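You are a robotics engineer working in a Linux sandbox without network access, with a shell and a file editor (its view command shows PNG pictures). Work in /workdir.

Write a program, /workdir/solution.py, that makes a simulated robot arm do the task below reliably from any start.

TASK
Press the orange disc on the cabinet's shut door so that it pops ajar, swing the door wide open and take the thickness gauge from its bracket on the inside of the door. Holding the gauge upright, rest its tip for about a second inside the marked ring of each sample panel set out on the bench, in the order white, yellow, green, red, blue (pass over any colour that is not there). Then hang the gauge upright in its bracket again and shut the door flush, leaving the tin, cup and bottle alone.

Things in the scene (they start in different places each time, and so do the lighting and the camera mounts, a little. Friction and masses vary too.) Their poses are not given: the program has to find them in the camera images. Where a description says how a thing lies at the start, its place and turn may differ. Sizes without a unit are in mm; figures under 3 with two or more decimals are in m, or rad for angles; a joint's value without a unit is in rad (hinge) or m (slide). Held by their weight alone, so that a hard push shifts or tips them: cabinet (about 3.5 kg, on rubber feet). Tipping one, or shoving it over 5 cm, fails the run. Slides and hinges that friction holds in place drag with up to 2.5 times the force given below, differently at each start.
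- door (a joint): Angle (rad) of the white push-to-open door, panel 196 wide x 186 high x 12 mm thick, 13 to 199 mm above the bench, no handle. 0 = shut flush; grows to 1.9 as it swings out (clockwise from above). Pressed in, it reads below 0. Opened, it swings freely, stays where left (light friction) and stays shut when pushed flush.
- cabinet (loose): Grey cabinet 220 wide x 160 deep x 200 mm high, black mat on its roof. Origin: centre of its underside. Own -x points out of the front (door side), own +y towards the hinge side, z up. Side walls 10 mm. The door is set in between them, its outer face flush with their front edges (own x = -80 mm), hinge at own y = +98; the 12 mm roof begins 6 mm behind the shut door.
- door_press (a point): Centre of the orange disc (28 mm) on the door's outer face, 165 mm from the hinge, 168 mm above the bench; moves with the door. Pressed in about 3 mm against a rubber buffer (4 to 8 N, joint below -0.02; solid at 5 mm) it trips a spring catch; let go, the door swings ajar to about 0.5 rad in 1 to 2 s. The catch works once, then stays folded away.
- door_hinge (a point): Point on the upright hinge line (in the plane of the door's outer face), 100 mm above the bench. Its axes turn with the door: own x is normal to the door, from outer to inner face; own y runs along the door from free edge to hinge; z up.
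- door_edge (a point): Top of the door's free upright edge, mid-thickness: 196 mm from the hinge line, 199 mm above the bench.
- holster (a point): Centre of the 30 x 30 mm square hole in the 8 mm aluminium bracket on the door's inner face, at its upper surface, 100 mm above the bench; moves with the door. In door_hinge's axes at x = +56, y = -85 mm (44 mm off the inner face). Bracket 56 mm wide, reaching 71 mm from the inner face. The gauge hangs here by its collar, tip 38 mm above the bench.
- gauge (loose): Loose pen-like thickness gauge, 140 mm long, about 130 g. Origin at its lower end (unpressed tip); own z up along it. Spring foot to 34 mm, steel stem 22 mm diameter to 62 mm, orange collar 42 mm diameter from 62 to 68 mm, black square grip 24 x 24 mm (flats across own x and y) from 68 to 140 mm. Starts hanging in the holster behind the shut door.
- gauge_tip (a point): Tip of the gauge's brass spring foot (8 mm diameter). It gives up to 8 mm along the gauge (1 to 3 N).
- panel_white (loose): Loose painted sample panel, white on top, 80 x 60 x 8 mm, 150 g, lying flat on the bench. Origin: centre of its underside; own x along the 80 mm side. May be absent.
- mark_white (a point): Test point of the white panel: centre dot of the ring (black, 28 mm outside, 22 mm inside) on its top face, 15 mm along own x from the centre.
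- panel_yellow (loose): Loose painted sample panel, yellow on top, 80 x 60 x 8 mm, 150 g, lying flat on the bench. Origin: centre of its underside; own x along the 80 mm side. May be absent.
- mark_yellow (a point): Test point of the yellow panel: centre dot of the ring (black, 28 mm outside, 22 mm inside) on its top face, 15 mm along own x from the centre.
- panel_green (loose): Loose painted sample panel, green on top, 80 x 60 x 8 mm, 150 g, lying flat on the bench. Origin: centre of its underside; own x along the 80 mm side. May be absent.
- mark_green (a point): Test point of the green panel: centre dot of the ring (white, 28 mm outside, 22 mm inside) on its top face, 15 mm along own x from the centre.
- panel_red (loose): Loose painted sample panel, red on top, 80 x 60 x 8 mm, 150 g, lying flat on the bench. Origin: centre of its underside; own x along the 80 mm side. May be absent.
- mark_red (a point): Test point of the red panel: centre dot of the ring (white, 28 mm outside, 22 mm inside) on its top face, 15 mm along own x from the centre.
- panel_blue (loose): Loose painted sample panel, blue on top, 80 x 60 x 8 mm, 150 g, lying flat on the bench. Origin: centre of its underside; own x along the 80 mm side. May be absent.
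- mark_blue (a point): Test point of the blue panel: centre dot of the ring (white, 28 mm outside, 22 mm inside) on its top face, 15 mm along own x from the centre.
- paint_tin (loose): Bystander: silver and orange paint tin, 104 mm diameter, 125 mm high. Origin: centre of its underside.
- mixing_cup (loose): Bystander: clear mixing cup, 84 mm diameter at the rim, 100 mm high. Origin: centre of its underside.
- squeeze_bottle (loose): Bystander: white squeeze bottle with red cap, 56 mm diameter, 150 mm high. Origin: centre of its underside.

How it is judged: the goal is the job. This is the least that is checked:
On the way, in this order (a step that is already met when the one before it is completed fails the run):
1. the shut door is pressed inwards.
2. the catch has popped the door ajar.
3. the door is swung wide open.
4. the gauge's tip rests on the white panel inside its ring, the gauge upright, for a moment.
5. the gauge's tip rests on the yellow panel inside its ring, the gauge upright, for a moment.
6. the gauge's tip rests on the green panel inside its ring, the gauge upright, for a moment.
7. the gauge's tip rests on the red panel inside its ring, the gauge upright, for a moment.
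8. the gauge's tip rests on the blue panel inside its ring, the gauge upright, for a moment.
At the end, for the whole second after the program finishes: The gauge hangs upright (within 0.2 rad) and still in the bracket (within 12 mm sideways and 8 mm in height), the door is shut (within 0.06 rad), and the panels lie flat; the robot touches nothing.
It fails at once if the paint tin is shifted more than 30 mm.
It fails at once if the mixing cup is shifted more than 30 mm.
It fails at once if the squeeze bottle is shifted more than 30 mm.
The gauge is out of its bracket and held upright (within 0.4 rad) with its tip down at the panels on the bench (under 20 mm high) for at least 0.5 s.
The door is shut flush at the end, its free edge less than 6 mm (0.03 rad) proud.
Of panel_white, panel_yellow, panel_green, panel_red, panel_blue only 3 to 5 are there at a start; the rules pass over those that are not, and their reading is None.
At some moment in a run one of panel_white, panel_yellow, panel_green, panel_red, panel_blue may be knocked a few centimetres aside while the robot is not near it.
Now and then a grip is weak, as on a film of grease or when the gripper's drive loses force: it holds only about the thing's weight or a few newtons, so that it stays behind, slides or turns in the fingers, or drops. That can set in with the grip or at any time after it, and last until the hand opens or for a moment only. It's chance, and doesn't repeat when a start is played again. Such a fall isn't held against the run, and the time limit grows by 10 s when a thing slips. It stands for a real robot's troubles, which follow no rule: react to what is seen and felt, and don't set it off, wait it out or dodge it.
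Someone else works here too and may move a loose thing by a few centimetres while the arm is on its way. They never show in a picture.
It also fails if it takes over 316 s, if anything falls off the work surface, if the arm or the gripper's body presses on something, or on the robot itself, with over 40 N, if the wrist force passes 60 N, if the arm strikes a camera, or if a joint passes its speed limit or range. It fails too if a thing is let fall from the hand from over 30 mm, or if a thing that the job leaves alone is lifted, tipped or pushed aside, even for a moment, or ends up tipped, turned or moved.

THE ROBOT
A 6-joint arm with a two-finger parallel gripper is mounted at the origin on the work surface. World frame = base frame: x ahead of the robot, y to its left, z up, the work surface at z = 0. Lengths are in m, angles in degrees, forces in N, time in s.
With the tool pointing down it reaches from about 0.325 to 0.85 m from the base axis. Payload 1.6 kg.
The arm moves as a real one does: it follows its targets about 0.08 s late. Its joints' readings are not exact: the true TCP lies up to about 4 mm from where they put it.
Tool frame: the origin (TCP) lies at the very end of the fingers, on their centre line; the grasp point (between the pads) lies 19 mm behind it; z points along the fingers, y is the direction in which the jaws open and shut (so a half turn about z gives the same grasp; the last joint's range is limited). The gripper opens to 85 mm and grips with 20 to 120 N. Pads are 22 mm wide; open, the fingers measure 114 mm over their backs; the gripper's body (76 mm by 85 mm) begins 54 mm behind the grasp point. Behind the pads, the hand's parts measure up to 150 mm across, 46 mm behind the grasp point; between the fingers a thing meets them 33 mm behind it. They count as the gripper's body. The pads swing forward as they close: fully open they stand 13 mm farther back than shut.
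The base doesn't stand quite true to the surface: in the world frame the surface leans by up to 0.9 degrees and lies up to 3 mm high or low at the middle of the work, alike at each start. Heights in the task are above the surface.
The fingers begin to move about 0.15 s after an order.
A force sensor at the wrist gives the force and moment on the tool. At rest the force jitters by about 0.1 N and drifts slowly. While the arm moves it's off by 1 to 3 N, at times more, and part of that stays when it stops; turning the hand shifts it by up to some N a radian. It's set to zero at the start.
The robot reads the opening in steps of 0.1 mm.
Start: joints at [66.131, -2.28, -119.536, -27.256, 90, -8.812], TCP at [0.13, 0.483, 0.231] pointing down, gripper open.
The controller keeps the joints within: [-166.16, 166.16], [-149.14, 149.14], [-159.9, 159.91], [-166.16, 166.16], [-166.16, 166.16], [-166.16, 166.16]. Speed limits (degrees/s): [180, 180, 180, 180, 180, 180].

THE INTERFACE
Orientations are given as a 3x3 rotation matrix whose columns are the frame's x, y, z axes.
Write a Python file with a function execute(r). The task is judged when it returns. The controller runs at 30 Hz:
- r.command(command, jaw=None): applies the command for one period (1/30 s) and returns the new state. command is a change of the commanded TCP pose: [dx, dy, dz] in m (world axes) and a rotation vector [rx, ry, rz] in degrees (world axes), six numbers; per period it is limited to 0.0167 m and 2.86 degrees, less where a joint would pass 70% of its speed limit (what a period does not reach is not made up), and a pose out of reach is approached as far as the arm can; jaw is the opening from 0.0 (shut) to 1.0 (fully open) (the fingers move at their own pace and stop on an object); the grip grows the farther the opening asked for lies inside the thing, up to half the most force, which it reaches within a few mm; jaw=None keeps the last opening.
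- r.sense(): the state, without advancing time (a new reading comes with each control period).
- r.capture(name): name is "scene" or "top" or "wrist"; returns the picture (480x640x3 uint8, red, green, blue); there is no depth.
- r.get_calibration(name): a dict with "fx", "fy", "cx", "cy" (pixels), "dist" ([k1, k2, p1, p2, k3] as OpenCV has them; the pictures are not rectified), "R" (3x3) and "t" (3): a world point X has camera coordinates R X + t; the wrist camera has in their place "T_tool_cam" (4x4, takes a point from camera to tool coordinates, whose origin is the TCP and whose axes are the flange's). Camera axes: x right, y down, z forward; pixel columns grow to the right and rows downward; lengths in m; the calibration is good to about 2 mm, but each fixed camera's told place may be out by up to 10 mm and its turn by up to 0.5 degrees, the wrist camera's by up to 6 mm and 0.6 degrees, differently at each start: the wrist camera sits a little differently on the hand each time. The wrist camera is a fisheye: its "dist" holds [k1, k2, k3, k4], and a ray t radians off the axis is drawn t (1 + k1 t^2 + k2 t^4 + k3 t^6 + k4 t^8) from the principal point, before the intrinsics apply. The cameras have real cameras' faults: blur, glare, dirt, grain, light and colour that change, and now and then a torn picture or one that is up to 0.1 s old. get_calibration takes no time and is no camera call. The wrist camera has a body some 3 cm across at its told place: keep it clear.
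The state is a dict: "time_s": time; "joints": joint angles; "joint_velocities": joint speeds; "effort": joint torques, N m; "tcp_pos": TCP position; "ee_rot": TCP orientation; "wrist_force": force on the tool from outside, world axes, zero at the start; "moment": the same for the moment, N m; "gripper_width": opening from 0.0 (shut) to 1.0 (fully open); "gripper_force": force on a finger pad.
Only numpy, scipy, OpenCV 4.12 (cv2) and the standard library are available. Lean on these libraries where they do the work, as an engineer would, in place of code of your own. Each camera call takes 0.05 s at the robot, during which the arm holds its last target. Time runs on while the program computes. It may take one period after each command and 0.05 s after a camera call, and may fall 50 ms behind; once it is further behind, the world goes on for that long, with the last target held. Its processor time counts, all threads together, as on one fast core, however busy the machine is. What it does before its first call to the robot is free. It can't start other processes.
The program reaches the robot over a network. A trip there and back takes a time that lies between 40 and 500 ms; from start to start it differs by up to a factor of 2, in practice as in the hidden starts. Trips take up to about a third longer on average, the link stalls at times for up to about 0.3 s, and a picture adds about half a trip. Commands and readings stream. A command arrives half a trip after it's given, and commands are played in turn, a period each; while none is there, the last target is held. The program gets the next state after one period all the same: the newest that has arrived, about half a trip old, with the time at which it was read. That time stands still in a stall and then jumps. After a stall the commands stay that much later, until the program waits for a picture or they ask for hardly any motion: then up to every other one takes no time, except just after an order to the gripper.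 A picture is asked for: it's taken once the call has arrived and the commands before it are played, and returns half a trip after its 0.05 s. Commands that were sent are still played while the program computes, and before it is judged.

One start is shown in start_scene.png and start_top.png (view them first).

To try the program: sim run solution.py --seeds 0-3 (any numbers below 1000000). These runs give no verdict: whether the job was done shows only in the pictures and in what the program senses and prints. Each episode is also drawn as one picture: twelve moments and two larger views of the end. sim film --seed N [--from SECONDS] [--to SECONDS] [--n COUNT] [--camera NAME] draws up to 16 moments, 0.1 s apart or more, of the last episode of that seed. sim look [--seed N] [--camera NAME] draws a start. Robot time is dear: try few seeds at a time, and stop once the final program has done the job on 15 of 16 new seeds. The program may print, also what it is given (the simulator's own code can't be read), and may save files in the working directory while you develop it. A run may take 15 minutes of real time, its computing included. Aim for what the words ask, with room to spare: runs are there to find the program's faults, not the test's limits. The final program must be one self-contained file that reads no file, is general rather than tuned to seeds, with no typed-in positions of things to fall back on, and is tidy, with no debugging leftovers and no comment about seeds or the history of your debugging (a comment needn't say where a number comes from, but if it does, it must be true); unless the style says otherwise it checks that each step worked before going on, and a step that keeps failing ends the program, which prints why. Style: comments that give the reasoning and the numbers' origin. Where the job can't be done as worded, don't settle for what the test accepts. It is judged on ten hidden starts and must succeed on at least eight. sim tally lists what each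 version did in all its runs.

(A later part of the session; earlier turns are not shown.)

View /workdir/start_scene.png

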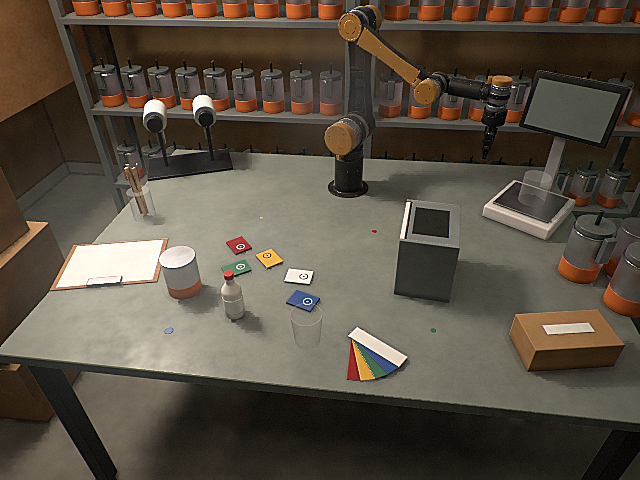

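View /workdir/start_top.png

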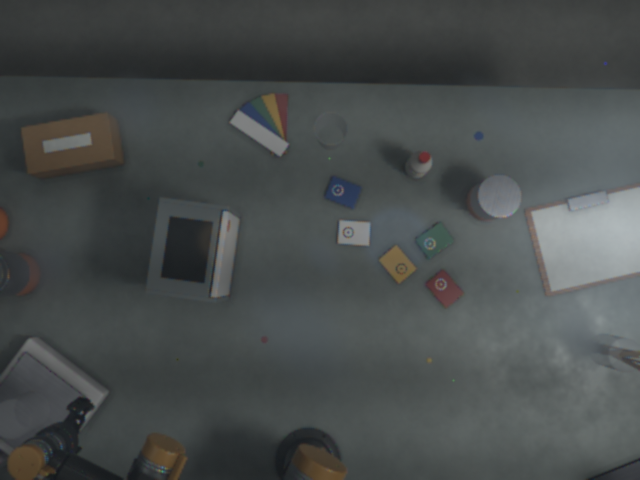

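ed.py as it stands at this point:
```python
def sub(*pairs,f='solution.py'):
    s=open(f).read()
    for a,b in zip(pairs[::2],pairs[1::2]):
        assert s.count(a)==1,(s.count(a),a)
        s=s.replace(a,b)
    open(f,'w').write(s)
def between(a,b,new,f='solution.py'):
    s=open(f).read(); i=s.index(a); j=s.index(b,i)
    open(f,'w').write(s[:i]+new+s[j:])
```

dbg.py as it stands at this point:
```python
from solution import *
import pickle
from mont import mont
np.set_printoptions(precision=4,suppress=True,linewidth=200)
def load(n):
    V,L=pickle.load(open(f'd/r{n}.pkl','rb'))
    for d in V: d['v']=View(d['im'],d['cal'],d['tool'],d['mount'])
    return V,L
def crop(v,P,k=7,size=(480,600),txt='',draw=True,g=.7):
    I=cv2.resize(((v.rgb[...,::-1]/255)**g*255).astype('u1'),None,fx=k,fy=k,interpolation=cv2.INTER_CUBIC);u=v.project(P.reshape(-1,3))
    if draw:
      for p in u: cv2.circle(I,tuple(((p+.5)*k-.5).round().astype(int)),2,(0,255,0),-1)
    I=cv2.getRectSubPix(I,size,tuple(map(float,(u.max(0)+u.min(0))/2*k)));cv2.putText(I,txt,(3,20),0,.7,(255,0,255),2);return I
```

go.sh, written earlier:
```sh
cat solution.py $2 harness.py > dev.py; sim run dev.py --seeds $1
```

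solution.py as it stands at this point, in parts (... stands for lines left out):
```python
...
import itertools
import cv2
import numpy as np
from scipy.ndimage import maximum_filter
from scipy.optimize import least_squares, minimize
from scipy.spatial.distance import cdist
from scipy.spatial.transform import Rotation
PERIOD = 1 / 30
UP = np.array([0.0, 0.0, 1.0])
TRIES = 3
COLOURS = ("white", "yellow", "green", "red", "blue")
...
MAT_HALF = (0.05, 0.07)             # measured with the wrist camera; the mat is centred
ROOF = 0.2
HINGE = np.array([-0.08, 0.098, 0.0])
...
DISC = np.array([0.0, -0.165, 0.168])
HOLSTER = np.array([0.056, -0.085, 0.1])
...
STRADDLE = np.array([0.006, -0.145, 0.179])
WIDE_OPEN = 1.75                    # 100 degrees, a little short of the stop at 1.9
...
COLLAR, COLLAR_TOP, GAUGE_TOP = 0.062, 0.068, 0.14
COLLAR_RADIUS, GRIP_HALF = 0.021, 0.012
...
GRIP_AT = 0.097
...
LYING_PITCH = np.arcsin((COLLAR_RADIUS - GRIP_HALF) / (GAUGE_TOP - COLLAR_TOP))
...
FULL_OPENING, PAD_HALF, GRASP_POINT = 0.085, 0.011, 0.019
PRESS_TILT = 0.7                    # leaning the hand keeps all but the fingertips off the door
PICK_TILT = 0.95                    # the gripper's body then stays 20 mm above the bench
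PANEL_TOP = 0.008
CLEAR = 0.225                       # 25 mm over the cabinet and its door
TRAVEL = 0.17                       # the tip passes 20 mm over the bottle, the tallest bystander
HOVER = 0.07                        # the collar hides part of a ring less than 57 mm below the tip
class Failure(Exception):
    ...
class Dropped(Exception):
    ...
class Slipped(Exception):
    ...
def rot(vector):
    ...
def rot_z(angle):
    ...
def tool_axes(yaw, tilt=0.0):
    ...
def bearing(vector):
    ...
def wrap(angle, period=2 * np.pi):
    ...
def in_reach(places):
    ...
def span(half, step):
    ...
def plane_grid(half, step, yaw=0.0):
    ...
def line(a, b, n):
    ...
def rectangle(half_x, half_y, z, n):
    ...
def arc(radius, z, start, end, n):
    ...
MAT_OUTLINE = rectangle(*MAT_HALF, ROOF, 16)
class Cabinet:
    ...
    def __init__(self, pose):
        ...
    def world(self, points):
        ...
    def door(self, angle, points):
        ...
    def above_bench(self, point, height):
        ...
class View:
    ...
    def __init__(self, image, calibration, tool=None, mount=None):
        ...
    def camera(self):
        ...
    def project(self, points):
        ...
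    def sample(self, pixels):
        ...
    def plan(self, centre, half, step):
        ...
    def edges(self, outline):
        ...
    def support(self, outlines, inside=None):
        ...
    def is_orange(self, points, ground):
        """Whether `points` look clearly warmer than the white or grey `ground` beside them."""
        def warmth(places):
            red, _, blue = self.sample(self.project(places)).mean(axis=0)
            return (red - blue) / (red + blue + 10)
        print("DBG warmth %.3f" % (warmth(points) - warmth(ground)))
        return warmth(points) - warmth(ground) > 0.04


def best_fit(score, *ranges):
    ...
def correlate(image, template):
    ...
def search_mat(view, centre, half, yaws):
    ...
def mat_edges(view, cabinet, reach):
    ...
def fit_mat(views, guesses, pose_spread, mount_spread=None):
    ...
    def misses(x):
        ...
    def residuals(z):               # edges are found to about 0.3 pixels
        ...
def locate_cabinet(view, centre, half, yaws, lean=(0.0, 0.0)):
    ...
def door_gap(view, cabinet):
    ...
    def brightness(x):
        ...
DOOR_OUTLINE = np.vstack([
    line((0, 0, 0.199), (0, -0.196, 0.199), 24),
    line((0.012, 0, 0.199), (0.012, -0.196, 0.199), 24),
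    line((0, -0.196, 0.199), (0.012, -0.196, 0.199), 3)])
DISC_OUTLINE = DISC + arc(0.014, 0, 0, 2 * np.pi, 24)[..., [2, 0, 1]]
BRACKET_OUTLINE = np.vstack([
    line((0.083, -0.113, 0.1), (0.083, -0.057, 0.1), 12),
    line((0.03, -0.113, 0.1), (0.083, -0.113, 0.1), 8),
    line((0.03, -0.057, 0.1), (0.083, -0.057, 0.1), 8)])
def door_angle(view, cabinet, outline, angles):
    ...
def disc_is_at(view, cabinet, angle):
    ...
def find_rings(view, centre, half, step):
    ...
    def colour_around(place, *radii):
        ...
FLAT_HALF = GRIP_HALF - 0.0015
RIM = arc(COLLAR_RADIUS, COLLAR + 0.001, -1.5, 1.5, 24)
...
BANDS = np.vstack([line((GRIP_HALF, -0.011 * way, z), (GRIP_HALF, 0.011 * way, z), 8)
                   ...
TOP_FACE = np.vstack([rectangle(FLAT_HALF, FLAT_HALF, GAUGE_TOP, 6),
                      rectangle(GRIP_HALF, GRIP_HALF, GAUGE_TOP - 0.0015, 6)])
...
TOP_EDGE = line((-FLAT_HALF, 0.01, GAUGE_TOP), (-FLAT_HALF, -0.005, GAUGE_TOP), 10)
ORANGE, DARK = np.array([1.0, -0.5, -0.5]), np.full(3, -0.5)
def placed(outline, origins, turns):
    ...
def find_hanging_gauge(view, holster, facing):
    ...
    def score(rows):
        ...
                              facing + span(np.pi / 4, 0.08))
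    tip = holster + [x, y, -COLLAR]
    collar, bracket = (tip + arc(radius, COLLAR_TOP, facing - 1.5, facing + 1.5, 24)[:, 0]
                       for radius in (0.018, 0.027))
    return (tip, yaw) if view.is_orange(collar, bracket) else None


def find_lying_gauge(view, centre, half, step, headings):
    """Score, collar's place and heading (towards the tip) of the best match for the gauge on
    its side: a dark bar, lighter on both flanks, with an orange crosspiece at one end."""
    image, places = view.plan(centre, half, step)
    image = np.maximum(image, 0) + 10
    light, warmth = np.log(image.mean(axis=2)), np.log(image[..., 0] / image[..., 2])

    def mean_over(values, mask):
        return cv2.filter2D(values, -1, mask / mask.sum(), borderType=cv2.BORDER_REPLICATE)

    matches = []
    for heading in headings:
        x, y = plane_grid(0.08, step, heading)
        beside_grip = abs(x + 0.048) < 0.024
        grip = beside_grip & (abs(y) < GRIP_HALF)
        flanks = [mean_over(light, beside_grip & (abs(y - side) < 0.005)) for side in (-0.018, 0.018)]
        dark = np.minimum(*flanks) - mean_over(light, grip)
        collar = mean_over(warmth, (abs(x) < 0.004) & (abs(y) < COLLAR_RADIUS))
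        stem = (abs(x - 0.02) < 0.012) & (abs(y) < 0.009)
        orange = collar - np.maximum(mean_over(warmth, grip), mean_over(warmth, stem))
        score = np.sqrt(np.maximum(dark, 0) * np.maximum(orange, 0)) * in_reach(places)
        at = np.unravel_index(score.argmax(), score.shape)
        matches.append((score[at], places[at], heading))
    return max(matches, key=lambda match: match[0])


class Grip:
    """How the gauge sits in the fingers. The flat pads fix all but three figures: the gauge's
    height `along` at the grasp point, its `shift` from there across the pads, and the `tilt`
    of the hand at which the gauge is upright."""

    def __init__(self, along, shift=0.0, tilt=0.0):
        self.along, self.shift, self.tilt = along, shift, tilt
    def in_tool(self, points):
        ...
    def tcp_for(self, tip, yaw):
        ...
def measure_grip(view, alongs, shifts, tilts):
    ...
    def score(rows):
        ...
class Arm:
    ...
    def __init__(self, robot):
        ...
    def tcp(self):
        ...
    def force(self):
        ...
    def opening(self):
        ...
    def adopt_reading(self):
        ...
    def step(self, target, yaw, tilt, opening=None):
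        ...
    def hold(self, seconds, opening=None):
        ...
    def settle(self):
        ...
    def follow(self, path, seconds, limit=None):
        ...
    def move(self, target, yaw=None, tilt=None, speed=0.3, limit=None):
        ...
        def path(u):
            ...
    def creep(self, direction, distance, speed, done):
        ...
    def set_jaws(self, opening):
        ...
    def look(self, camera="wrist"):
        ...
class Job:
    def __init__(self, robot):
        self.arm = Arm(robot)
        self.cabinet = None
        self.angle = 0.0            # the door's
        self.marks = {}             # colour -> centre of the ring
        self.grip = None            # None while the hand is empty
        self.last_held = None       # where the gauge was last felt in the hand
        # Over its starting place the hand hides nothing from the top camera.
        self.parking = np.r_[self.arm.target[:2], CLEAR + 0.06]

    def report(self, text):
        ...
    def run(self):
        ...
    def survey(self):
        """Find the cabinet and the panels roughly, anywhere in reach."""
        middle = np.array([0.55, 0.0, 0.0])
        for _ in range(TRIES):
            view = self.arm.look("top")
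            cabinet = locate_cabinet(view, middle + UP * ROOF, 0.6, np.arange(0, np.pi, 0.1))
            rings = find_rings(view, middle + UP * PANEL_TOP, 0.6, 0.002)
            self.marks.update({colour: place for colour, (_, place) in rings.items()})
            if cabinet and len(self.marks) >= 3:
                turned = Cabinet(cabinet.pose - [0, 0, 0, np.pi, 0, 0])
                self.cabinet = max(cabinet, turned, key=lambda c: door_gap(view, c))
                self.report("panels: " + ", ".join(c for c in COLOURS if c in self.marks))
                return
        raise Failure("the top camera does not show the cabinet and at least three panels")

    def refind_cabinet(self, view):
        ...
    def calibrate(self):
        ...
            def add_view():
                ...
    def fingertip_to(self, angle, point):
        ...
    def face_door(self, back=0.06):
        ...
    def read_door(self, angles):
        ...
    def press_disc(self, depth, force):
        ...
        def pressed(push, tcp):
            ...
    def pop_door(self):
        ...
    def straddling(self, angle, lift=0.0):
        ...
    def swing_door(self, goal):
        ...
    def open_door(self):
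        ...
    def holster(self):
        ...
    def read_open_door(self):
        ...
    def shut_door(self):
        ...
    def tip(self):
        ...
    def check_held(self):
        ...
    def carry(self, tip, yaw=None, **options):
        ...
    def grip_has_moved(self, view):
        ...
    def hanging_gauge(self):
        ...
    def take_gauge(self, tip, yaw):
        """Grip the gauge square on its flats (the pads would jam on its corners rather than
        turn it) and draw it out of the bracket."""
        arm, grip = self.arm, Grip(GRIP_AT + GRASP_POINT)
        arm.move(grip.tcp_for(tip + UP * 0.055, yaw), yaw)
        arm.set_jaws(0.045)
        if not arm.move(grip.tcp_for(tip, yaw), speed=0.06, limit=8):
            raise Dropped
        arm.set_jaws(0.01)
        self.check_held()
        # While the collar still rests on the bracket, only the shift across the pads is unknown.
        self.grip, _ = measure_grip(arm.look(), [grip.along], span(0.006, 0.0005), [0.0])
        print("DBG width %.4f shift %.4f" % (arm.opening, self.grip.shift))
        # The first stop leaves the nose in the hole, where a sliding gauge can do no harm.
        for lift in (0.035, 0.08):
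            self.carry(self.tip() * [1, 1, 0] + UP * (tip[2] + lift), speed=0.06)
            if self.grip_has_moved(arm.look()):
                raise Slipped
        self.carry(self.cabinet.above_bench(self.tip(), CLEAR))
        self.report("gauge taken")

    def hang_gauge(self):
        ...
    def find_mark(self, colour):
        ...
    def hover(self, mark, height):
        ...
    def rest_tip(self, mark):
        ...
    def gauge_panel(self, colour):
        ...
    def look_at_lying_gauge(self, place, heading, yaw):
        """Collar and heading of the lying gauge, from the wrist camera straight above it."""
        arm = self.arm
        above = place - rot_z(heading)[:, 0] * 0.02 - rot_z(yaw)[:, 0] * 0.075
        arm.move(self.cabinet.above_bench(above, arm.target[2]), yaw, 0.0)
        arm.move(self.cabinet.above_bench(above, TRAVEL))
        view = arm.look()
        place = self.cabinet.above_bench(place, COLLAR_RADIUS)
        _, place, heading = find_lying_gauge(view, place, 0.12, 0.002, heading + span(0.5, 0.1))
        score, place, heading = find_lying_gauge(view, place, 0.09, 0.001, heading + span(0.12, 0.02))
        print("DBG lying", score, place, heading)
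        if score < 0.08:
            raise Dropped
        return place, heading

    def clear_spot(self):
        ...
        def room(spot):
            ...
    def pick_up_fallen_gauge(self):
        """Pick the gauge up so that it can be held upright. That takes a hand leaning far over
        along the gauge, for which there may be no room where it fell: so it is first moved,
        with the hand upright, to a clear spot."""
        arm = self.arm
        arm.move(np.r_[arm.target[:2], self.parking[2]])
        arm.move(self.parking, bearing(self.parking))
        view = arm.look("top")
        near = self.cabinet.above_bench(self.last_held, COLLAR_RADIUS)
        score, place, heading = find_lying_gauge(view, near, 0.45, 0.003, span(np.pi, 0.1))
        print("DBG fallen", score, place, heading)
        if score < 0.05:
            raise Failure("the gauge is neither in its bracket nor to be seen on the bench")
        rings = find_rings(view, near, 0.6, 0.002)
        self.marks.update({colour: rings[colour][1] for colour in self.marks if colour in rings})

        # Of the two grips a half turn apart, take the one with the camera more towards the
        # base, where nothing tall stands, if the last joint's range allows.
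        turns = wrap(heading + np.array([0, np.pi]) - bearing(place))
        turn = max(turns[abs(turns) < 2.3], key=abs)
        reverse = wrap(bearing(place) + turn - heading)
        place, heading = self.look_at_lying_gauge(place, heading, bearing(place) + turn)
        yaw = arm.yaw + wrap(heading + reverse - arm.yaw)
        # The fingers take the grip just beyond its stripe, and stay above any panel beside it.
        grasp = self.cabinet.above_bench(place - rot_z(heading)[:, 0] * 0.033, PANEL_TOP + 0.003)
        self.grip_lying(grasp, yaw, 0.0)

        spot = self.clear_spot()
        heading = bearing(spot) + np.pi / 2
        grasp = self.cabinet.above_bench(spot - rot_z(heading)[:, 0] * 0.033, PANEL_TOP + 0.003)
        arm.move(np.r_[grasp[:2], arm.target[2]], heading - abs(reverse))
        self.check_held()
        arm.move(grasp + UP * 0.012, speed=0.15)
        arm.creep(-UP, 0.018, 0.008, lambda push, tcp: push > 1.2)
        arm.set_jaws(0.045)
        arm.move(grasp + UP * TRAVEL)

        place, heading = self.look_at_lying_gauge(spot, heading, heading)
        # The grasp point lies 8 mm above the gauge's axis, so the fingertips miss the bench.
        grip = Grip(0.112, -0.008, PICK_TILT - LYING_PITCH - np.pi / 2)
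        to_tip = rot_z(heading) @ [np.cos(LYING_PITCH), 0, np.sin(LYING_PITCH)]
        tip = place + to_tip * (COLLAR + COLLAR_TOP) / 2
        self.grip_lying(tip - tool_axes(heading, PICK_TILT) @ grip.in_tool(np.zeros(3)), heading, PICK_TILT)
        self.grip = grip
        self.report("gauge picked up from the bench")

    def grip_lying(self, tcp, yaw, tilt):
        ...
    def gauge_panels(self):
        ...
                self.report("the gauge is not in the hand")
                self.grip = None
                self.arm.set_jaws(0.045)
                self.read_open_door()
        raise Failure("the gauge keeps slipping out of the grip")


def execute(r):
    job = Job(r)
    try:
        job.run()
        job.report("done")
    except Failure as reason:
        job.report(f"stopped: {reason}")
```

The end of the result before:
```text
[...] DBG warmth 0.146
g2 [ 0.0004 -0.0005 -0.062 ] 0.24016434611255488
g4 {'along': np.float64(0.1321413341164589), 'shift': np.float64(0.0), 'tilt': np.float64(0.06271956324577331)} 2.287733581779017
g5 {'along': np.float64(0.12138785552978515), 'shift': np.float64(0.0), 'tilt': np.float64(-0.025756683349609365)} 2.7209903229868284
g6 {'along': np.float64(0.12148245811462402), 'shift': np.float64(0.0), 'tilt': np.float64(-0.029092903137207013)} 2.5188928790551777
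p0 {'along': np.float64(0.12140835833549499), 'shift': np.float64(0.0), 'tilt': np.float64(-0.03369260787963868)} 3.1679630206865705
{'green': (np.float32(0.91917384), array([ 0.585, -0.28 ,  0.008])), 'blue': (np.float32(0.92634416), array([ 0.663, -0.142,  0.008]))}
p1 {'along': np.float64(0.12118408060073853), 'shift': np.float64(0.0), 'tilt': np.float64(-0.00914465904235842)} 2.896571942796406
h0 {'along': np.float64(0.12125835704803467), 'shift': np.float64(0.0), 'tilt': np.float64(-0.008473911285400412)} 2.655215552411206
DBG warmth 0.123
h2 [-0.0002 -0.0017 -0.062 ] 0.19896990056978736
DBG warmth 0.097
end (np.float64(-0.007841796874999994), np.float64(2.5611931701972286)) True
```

```bash
cd /workdir; python - <<'E'
from ed import *
between('def find_lying_gauge','class Grip','''def lying_patch(xs, ys):
    """Points of the lying gauge, from the collar's centre with x towards the tip."""
    return np.array([(x, y, x * np.tan(LYING_PITCH)) for x in xs for y in ys])


# The black part of the grip, the bench on either side of it, the collar and the stem.
LYING_PATCHES = [lying_patch(np.linspace(-0.07, -0.025, 5), ys)
                 for ys in ((-0.009, -0.003, 0.003, 0.009), (0.016, 0.02), (-0.016, -0.02))]
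LYING_PATCHES += [lying_patch((-0.002, 0.002), np.linspace(-0.018, 0.018, 7)),
                  lying_patch((0.012, 0.02, 0.028), (-0.006, 0.006))]


def lying_score(view, rows):
    """For rows of (collar's x, y, z, heading of the tip): how much the picture there looks like
    a dark bar, lighter on both flanks, with an orange crosspiece at one end."""
    turns = Rotation.from_rotvec(rows[:, 3:] * UP).as_matrix()
    grip, left, right, collar, stem = (
        np.log(np.maximum(view.sample(view.project(rows[:, None, :3] + patch @ turns.mT)), 0) + 10).mean(axis=1)
        for patch in LYING_PATCHES)
    dark = np.minimum(left.mean(axis=1), right.mean(axis=1)) - grip.mean(axis=1)
    orange = collar @ ORANGE - np.maximum(grip @ ORANGE, stem @ ORANGE)
    return np.sqrt(np.maximum(dark, 0) * np.maximum(orange, 0))


def find_fallen_gauge(view, before, centre):
    """Score, collar's place and heading of the gauge in a top view. Only places that have
    turned orange since the view `before` are tried, which rules out the bench's other things."""
    def orangeness(picture):
        image, places = picture.plan(centre, 0.5, 0.003)
        warmth = np.log(np.maximum(image, 0) + 10) @ ORANGE
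        return warmth - np.median(warmth), places

    now, places = orangeness(view)
    gain = np.minimum(now, now - maximum_filter(orangeness(before)[0], 3)) * in_reach(places)
    # A knocked red or yellow panel covers 530 of these places.
    spots = places.reshape(-1, 3)[np.argsort(-gain, axis=None)[:1500]]
    headings = span(np.pi, 0.12)
    scores = np.array([lying_score(view, np.c_[spots, np.full(len(spots), h)]) for h in headings])
    turn, spot = np.unravel_index(scores.argmax(), scores.shape)
    return scores.max(), spots[spot], headings[turn]


''')
sub('''        place = self.cabinet.above_bench(place, COLLAR_RADIUS)
        _, place, heading = find_lying_gauge(view, place, 0.12, 0.002, heading + span(0.5, 0.1))
        score, place, heading = find_lying_gauge(view, place, 0.09, 0.001, heading + span(0.12, 0.02))
        print("DBG lying", score, place, heading)
        if score < 0.08:
            raise Dropped
        return place, heading
''','''        x, y, z = self.cabinet.above_bench(place, COLLAR_RADIUS)
        pose, _ = best_fit(lambda rows: lying_score(view, rows) + 0.01, x + span(0.036, 0.003),
                           y + span(0.036, 0.003), [z], heading + span(0.32, 0.08))
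        print("DBG lying", lying_score(view, pose[None]), pose.round(4))
        if lying_score(view, pose[None])[0] < 0.08:
            raise Dropped
        return pose[:3], pose[3]
''','find_lying_gauge(view, near, 0.45, 0.003, span(np.pi, 0.1))','find_fallen_gauge(view, self.first_view, near)',
'''            view = self.arm.look("top")
            cabinet = loc''','''            view = self.first_view = self.arm.look("top")
            cabinet = loc''',
'''        self.cabinet = None
''','''        self.first_view = None      # from the top camera
        self.cabinet = None
''','warmth(ground) > 0.04','warmth(ground) > 0.03',
'span(0.006, 0.0005), [0.0])','span(0.004, 0.0005), [0.0])',
'''def execute(r):
''','''def execute(r):
    cv2.setNumThreads(1)            # all threads' time counts, and these pictures are small
''')
E
python -c "import numpy;print(numpy.__version__)"
cat > a10.py <<'E'
from dbg import *
import time
cv2.setNumThreads(1)
V,L=load('249617')
t=time.process_time();print(find_fallen_gauge(V[-1]['v'],V[0]['v'],np.array([.5,0,.021])),time.process_time()-t)
ims=[]
for d in V[-5:-1]:
    v=d['v'];t=time.process_time();p,_=best_fit(lambda r:lying_score(v,r)+.01,.635+span(.036,.003),-.02+span(.036,.003),[.022],2.9+span(.32,.08));print(p,lying_score(v,p[None]),time.process_time()-t)
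    ims.append(crop(v,p[:3]+np.vstack(LYING_PATCHES)@rot_z(p[3]).T))
mont(ims,'t.png',4)
E
python a10.py
```

View /workdir/t.png

```text
2.3.5
(np.float64(0.45701986667298394), array([ 0.638, -0.015,  0.021]), np.float64(2.76)) 0.9680214550000001
[ 0.6421 -0.0221  0.022   2.8692] [0.3661] 0.09390719700000005
[ 0.6442 -0.021   0.022   2.8084] [0.4988] 0.09191898300000023
[ 0.6457 -0.0204  0.022   2.8135] [0.5001] 0.17605365899999992
[ 0.6434 -0.0202  0.022   2.8228] [0.3835] 0.13768365199999977
```

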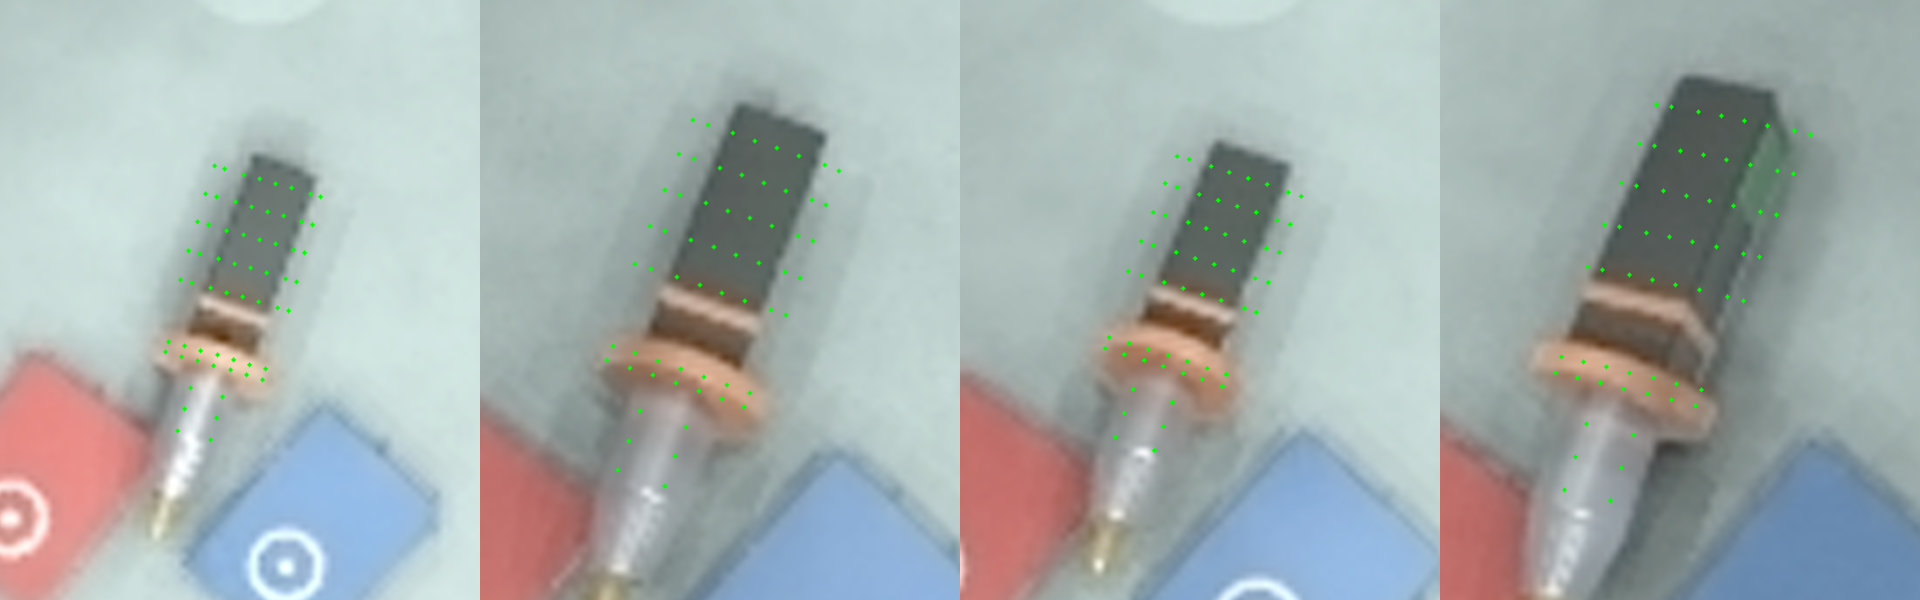

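```bash
cd /workdir; sed -i 's/above = place - rot_z(heading)\[:, 0\] \* 0.02 - rot_z(yaw)\[:, 0\] \* 0.075/above = place - rot_z(yaw)[:, 0] * 0.075    # the camera sits 75 mm from the hand'"'"'s axis/' solution.py
cat > fault.tpl <<'E'

_F=FAULTS   # (report text that starts the clock, steps later, opening, steps long)
_st={'n':None}
_rep=Job.report
def _r(self,text):
    _rep(self,text)
    if _F and _st['n'] is None and _F[0][0] in text: _st['n']=0
Job.report=_r
_step0=Arm.step
def _s0(self,target,yaw,tilt,opening=None):
    if _st['n'] is not None:
        _st['n']+=1;_,d,o,n=_F[0]
        if _st['n']==d: opening=o;print('FAULT at',self.state['time_s'],self.target.round(3))
        if _st['n']==d+n: opening=.01;_st['n']=None;_F.pop(0)
    _step0(self,target,yaw,tilt,opening)
Arm.step=_s0
E
cat > gof.sh <<'E'
sed "s/FAULTS/$2/" fault.tpl > fault.py; bash go.sh $1 fault.py | grep -v "DBG rings\|DBG load"
E
bash gof.sh 5 "[('gauge taken',30,.0243,5),('green panel',60,.03,15)]"
```

```text
seed 5: ran (293.55 s, 2.67 s of it while the program computed)
  peaks (forces smoothed over 0.04 s; joint_speed as a share of its limit): {'wrist_N': 17.01, 'joint_speed': 0.55}; upsets: ['panel_blue knocked at 50.3 s']
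  printed:
      1.0 s  panels: yellow, green, blue
    DBG cal 1.0 [4.6360e-01 4.4480e-01 8.1000e-03 1.5597e+00 2.1000e-03 4.0000e-04] [-0.003  -0.0023 -0.003  -0.0028 -0.0036 -0.0012]
     13.4 s  wrist camera calibrated, cabinet located
    DBG door 0.5125732421875001 3.268668329837618 [ 0.0018 -0.0007 -0.      0.0024  0.     -0.    ]
    DBG warmth 0.228
     23.4 s  door popped ajar to 0.51 rad
    DBG open 1.7324902343750013 1.75 3.697725109137033 [-0.0002  0.0008  0.     -0.0022 -0.     -0.    ]
     38.3 s  door open to 1.73 rad
    DBG warmth 0.236
    DBG hanging [-0.0008 -0.0012 -0.062 ] -0.138
    DBG width 0.0235 shift 0.0015
    DBG grip -0.0 0.046 2.72
    DBG grip -0.0 0.044 2.71
     47.0 s  the gauge has slipped in the fingers
    DBG grip 0.7 -0.011 2.90
    DBG seat 0.0037 [ 0.1 -0.5  1.2]
    DBG warmth 0.233
    DBG hanging [ 0.     -0.0008 -0.062 ] -0.09
    DBG width 0.0235 shift 0.0012
    DBG grip 0.5 0.053 2.79
    DBG grip 0.4 0.052 2.77
     59.9 s  the gauge has slipped in the fingers
    DBG grip -0.7 -0.011 2.75
    DBG seat 0.0274 [-0.3 -0.5  5.4]
    DBG open 1.7687109375000014 1.7324902343750013 3.432033420319159 [ 0.0007  0.0001 -0.     -0.0004  0.      0.    ]
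    DBG open 1.7657666015625013 1.7687109375000014 3.52642472846635 [-0.0003  0.     -0.     -0.0006  0.     -0.    ]
    DBG grip -2.1 -0.024 3.60
    DBG seat 0.0012 [ 0.1 -0.6  1.3]
    DBG warmth 0.231
    DBG hanging [ 0.0006 -0.0006 -0.062 ] -0.039
    DBG width 0.0232 shift 0.0003
    DBG grip 1.9 0.037 2.88
    DBG grip 1.8 0.033 2.87
     85.6 s  the gauge has slipped in the fingers
    DBG grip -0.9 -0.007 2.83
    DBG seat 0.0257 [-0.4 -0.2  5.6]
    DBG open 1.7526611328125012 1.7657666015625013 3.5242511771803224 [ 0.0003  0.     -0.     -0.0006  0.     -0.    ]
    DBG open 1.7544677734375014 1.7526611328125012 3.4845585738856615 [-0.0002  0.0001 -0.      0.0022  0.     -0.    ]
    DBG grip -2.2 -0.020 3.67
    DBG seat -0.0007 [ 0.1 -0.7  0.8]
    DBG warmth 0.233
    DBG hanging [ 0.0009  0.     -0.062 ] 0.006
    DBG width 0.0232 shift 0.0001
    DBG grip 1.5 0.024 2.89
    DBG grip 0.1 0.005 3.53
    113.8 s  gauge taken
    FAULT at 114.75 [0.478 0.131 0.33 ]
    116.1 s  the gauge is not in the hand
    DBG open 1.7693750000000013 1.7544677734375014 3.968753046544284 [-0.0005 -0.0003  0.     -0.0021 -0.     -0.    ]
    DBG warmth 0.003
    DBG warmth 0.002
    DBG fallen 0.409449401888197 [ 0.49919797 -0.15686578  0.02877625] 2.16
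    DBG lying [0.3877231] [ 0.5018 -0.1585  0.0278  2.2176]
    DBG lying grip 0.0224 [0.0001 0.0001 0.0019] [ 1.1 -1.1  0.6]
    DBG lying [0.25877675] [ 0.3853 -0.398   0.0274  0.7623]
    DBG lying grip 0.0227 [-0.      0.0004  0.0017] [-0.6 -0.6 -1.1]
    164.0 s  gauge picked up from the bench
    DBG open 1.7748242187500014 1.7693750000000013 3.3868787787421497 [ 0.0004  0.0001  0.      0.0022 -0.     -0.    ]
    DBG seat 0.0025 [ 1.6 -1.1  1. ]
    DBG warmth 0.227
    DBG hanging [-0.0051  0.0031 -0.062 ] 0.017
    DBG width 0.0233 shift 0.0011
    DBG grip 4.6 0.016 2.64
    DBG grip 4.6 0.016 2.63
    186.7 s  the gauge has slipped in the fingers
    DBG grip -0.2 -0.003 2.88
    DBG seat 0.0007 [ 0.3 -0.6  0.4]
    DBG warmth 0.233
    DBG hanging [-0.0007  0.0007 -0.062 ] -0.016
    DBG width 0.0232 shift 0.0006
    DBG grip 1.7 0.023 3.00
    DBG grip 0.7 0.014 3.54
    201.9 s  gauge taken
    DBG grip -0.2 0.004 3.20
    DBG grip -0.3 0.002 3.11
    DBG contact -0.0011
    DBG grip -0.3 0.004 3.08
    213.5 s  yellow panel gauged
    DBG grip -0.3 0.006 3.43
    DBG grip -0.2 0.006 3.32
    DBG contact -0.0009
    DBG grip -0.2 0.006 3.34
    224.0 s  green panel gauged
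    FAULT at 226.0083 [ 0.674 -0.233  0.282]
    226.9 s  the gauge is not in the hand
    DBG open 1.8069042968750013 1.7748242187500014 4.112213422198773 [-0.0005 -0.0002  0.     -0.002   0.     -0.    ]
    DBG warmth 0.002
    DBG warmth 0.002
    DBG fallen 0.3168784676117267 [ 0.75661977 -0.17365555  0.02756002] -2.16
    DBG lying [0.33634787] [ 0.7639 -0.172   0.0277 -2.2414]
    DBG lying grip 0.0223 [-0.0001  0.0002  0.0017] [ 0.2 -1.1 -1.4]
    DBG lying [0.26983927] [ 0.3883 -0.3977  0.0274  0.7227]
    DBG lying grip 0.0227 [0.     0.0004 0.0018] [-0.6 -0.8 -1.1]
    276.4 s  gauge picked up from the bench
    DBG open 1.8117285156250014 1.8069042968750013 3.395580103915212 [ 0.0007  0.0001 -0.      0.0007  0.     -0.    ]
    DBG seat 0.0022 [ 1.2 -1.3  0.5]
    291.8 s  stopped: the gauge keeps slipping out of the grip
    saved d/r509636.pkl joints [ -75.  -19. -137.  -68.   81. -133.] [ 66.  58. -45.  43. 137. 132.]
seed 5 drawn, picture: /workdir/pics/film_8_5.png
1 run
```

```bash
cd /workdir; cat > a11.py <<'E'
from dbg import *
V,L=load('509636');ims=[]
O=np.vstack([RIM,BANDS,TOP_EDGE])[::2,0]
S=[d for d in V if d['who'] in('take_gauge','hang_gauge','find_mark')]
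for d in [S[i] for i in (0,1,3,4,6,7,8,9,12,13,15,16)]:
    g=Grip(.116,0);ims.append(crop(d['v'],d['tool'][0]+g.in_tool(O)@d['tool'][1].T,txt='%.0f %s z%.3f'%(d['t'],d['who'],d['tool'][0][2])))
mont(ims,'t.png',4)
E
python a11.py
```

View /workdir/t.png

```bash
cd /workdir; sim film --seed 5 --from 128 --to 178 --n 12
```

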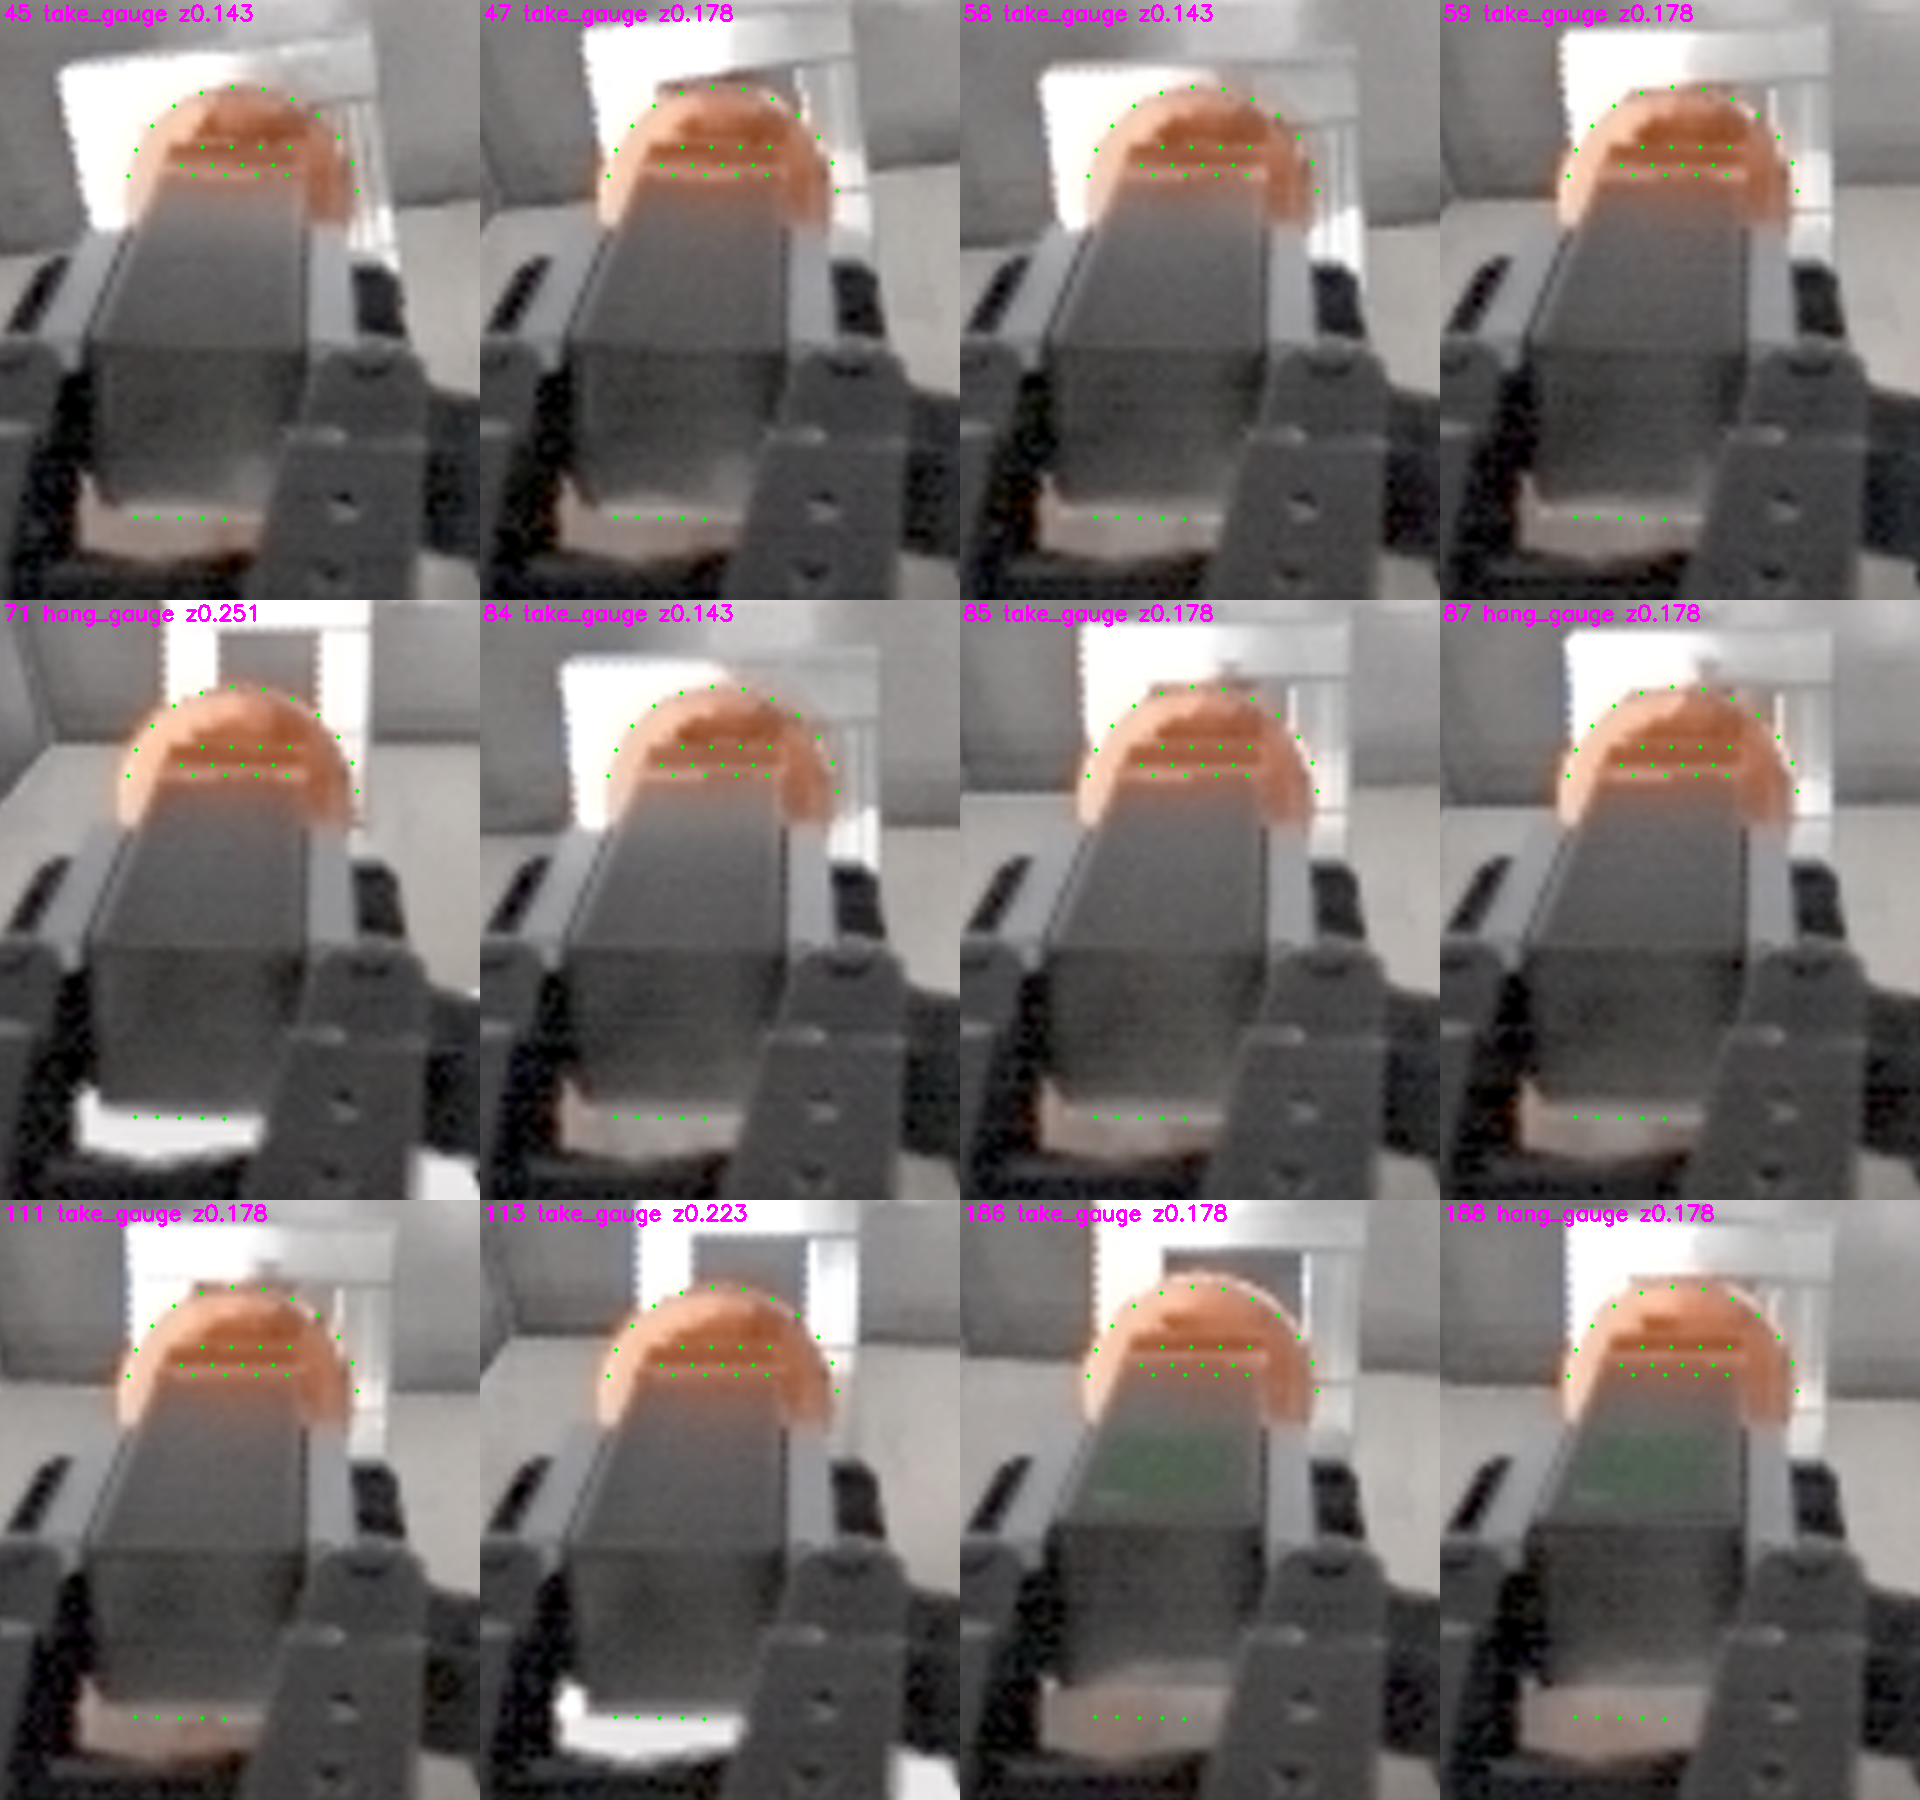

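```text
picture: /workdir/pics/part_1_5.png
```

View /workdir/pics/part_1_5.png

```bash
cd /workdir; cat > a12.py <<'E'
from dbg import *
V,L=load('509636');ims=[]
for d in [d for d in V if d['who']=='hanging_gauge'][:8]:
    c=Cabinet(d['cab']);h=c.door(d['angle'],HOLSTER);f=find_hanging_gauge(d['v'],h,c.yaw-d['angle'])
    if f:
        t,y=f;ims.append(crop(d['v'],t+np.vstack([RIM[::2],BANDS[::3],TOP_FACE[24:]])[:,0]@rot_z(y).T,txt='%.0f'%d['t']))
for d in [d for d in V if d['who']=='look_at_lying_gauge'][:2]:
    ims.append(cv2.resize(d['im'][140:290,260:380,::-1],(480,600),interpolation=cv2.INTER_CUBIC))
mont(ims,'t.png',4)
E
python a12.py
```

View /workdir/t.png

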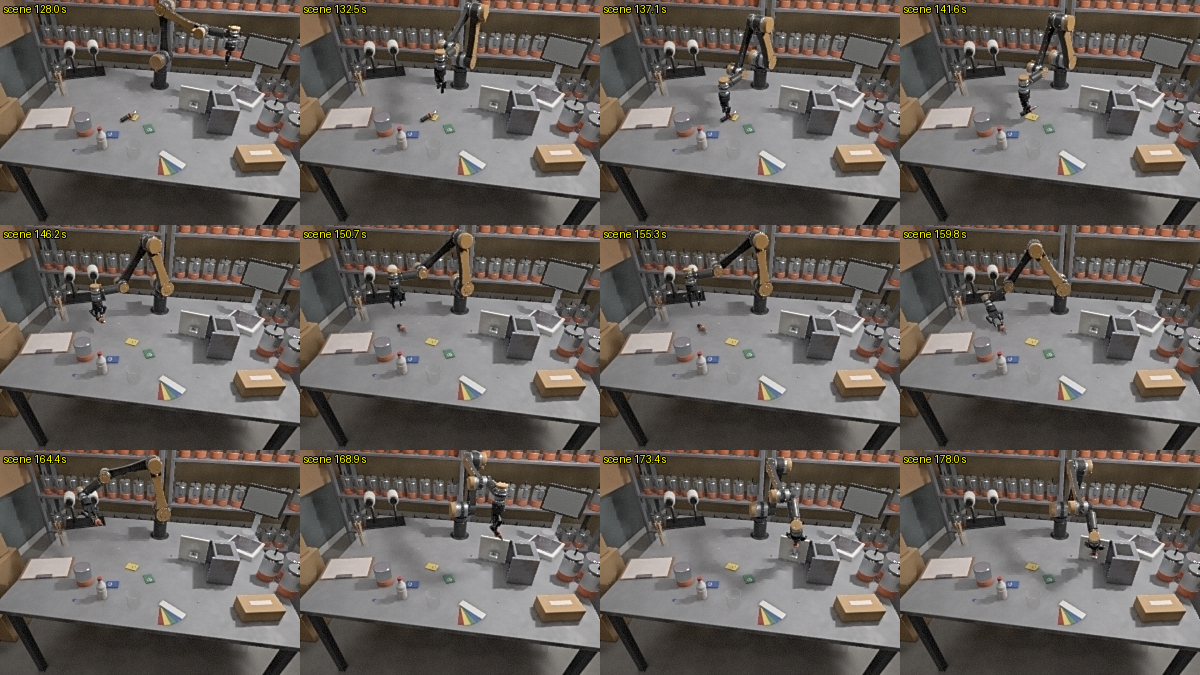

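```text
DBG warmth 0.236
DBG warmth 0.233
DBG warmth 0.231
DBG warmth 0.233
DBG warmth 0.003
DBG warmth 0.002
DBG warmth 0.227
DBG warmth 0.233
```

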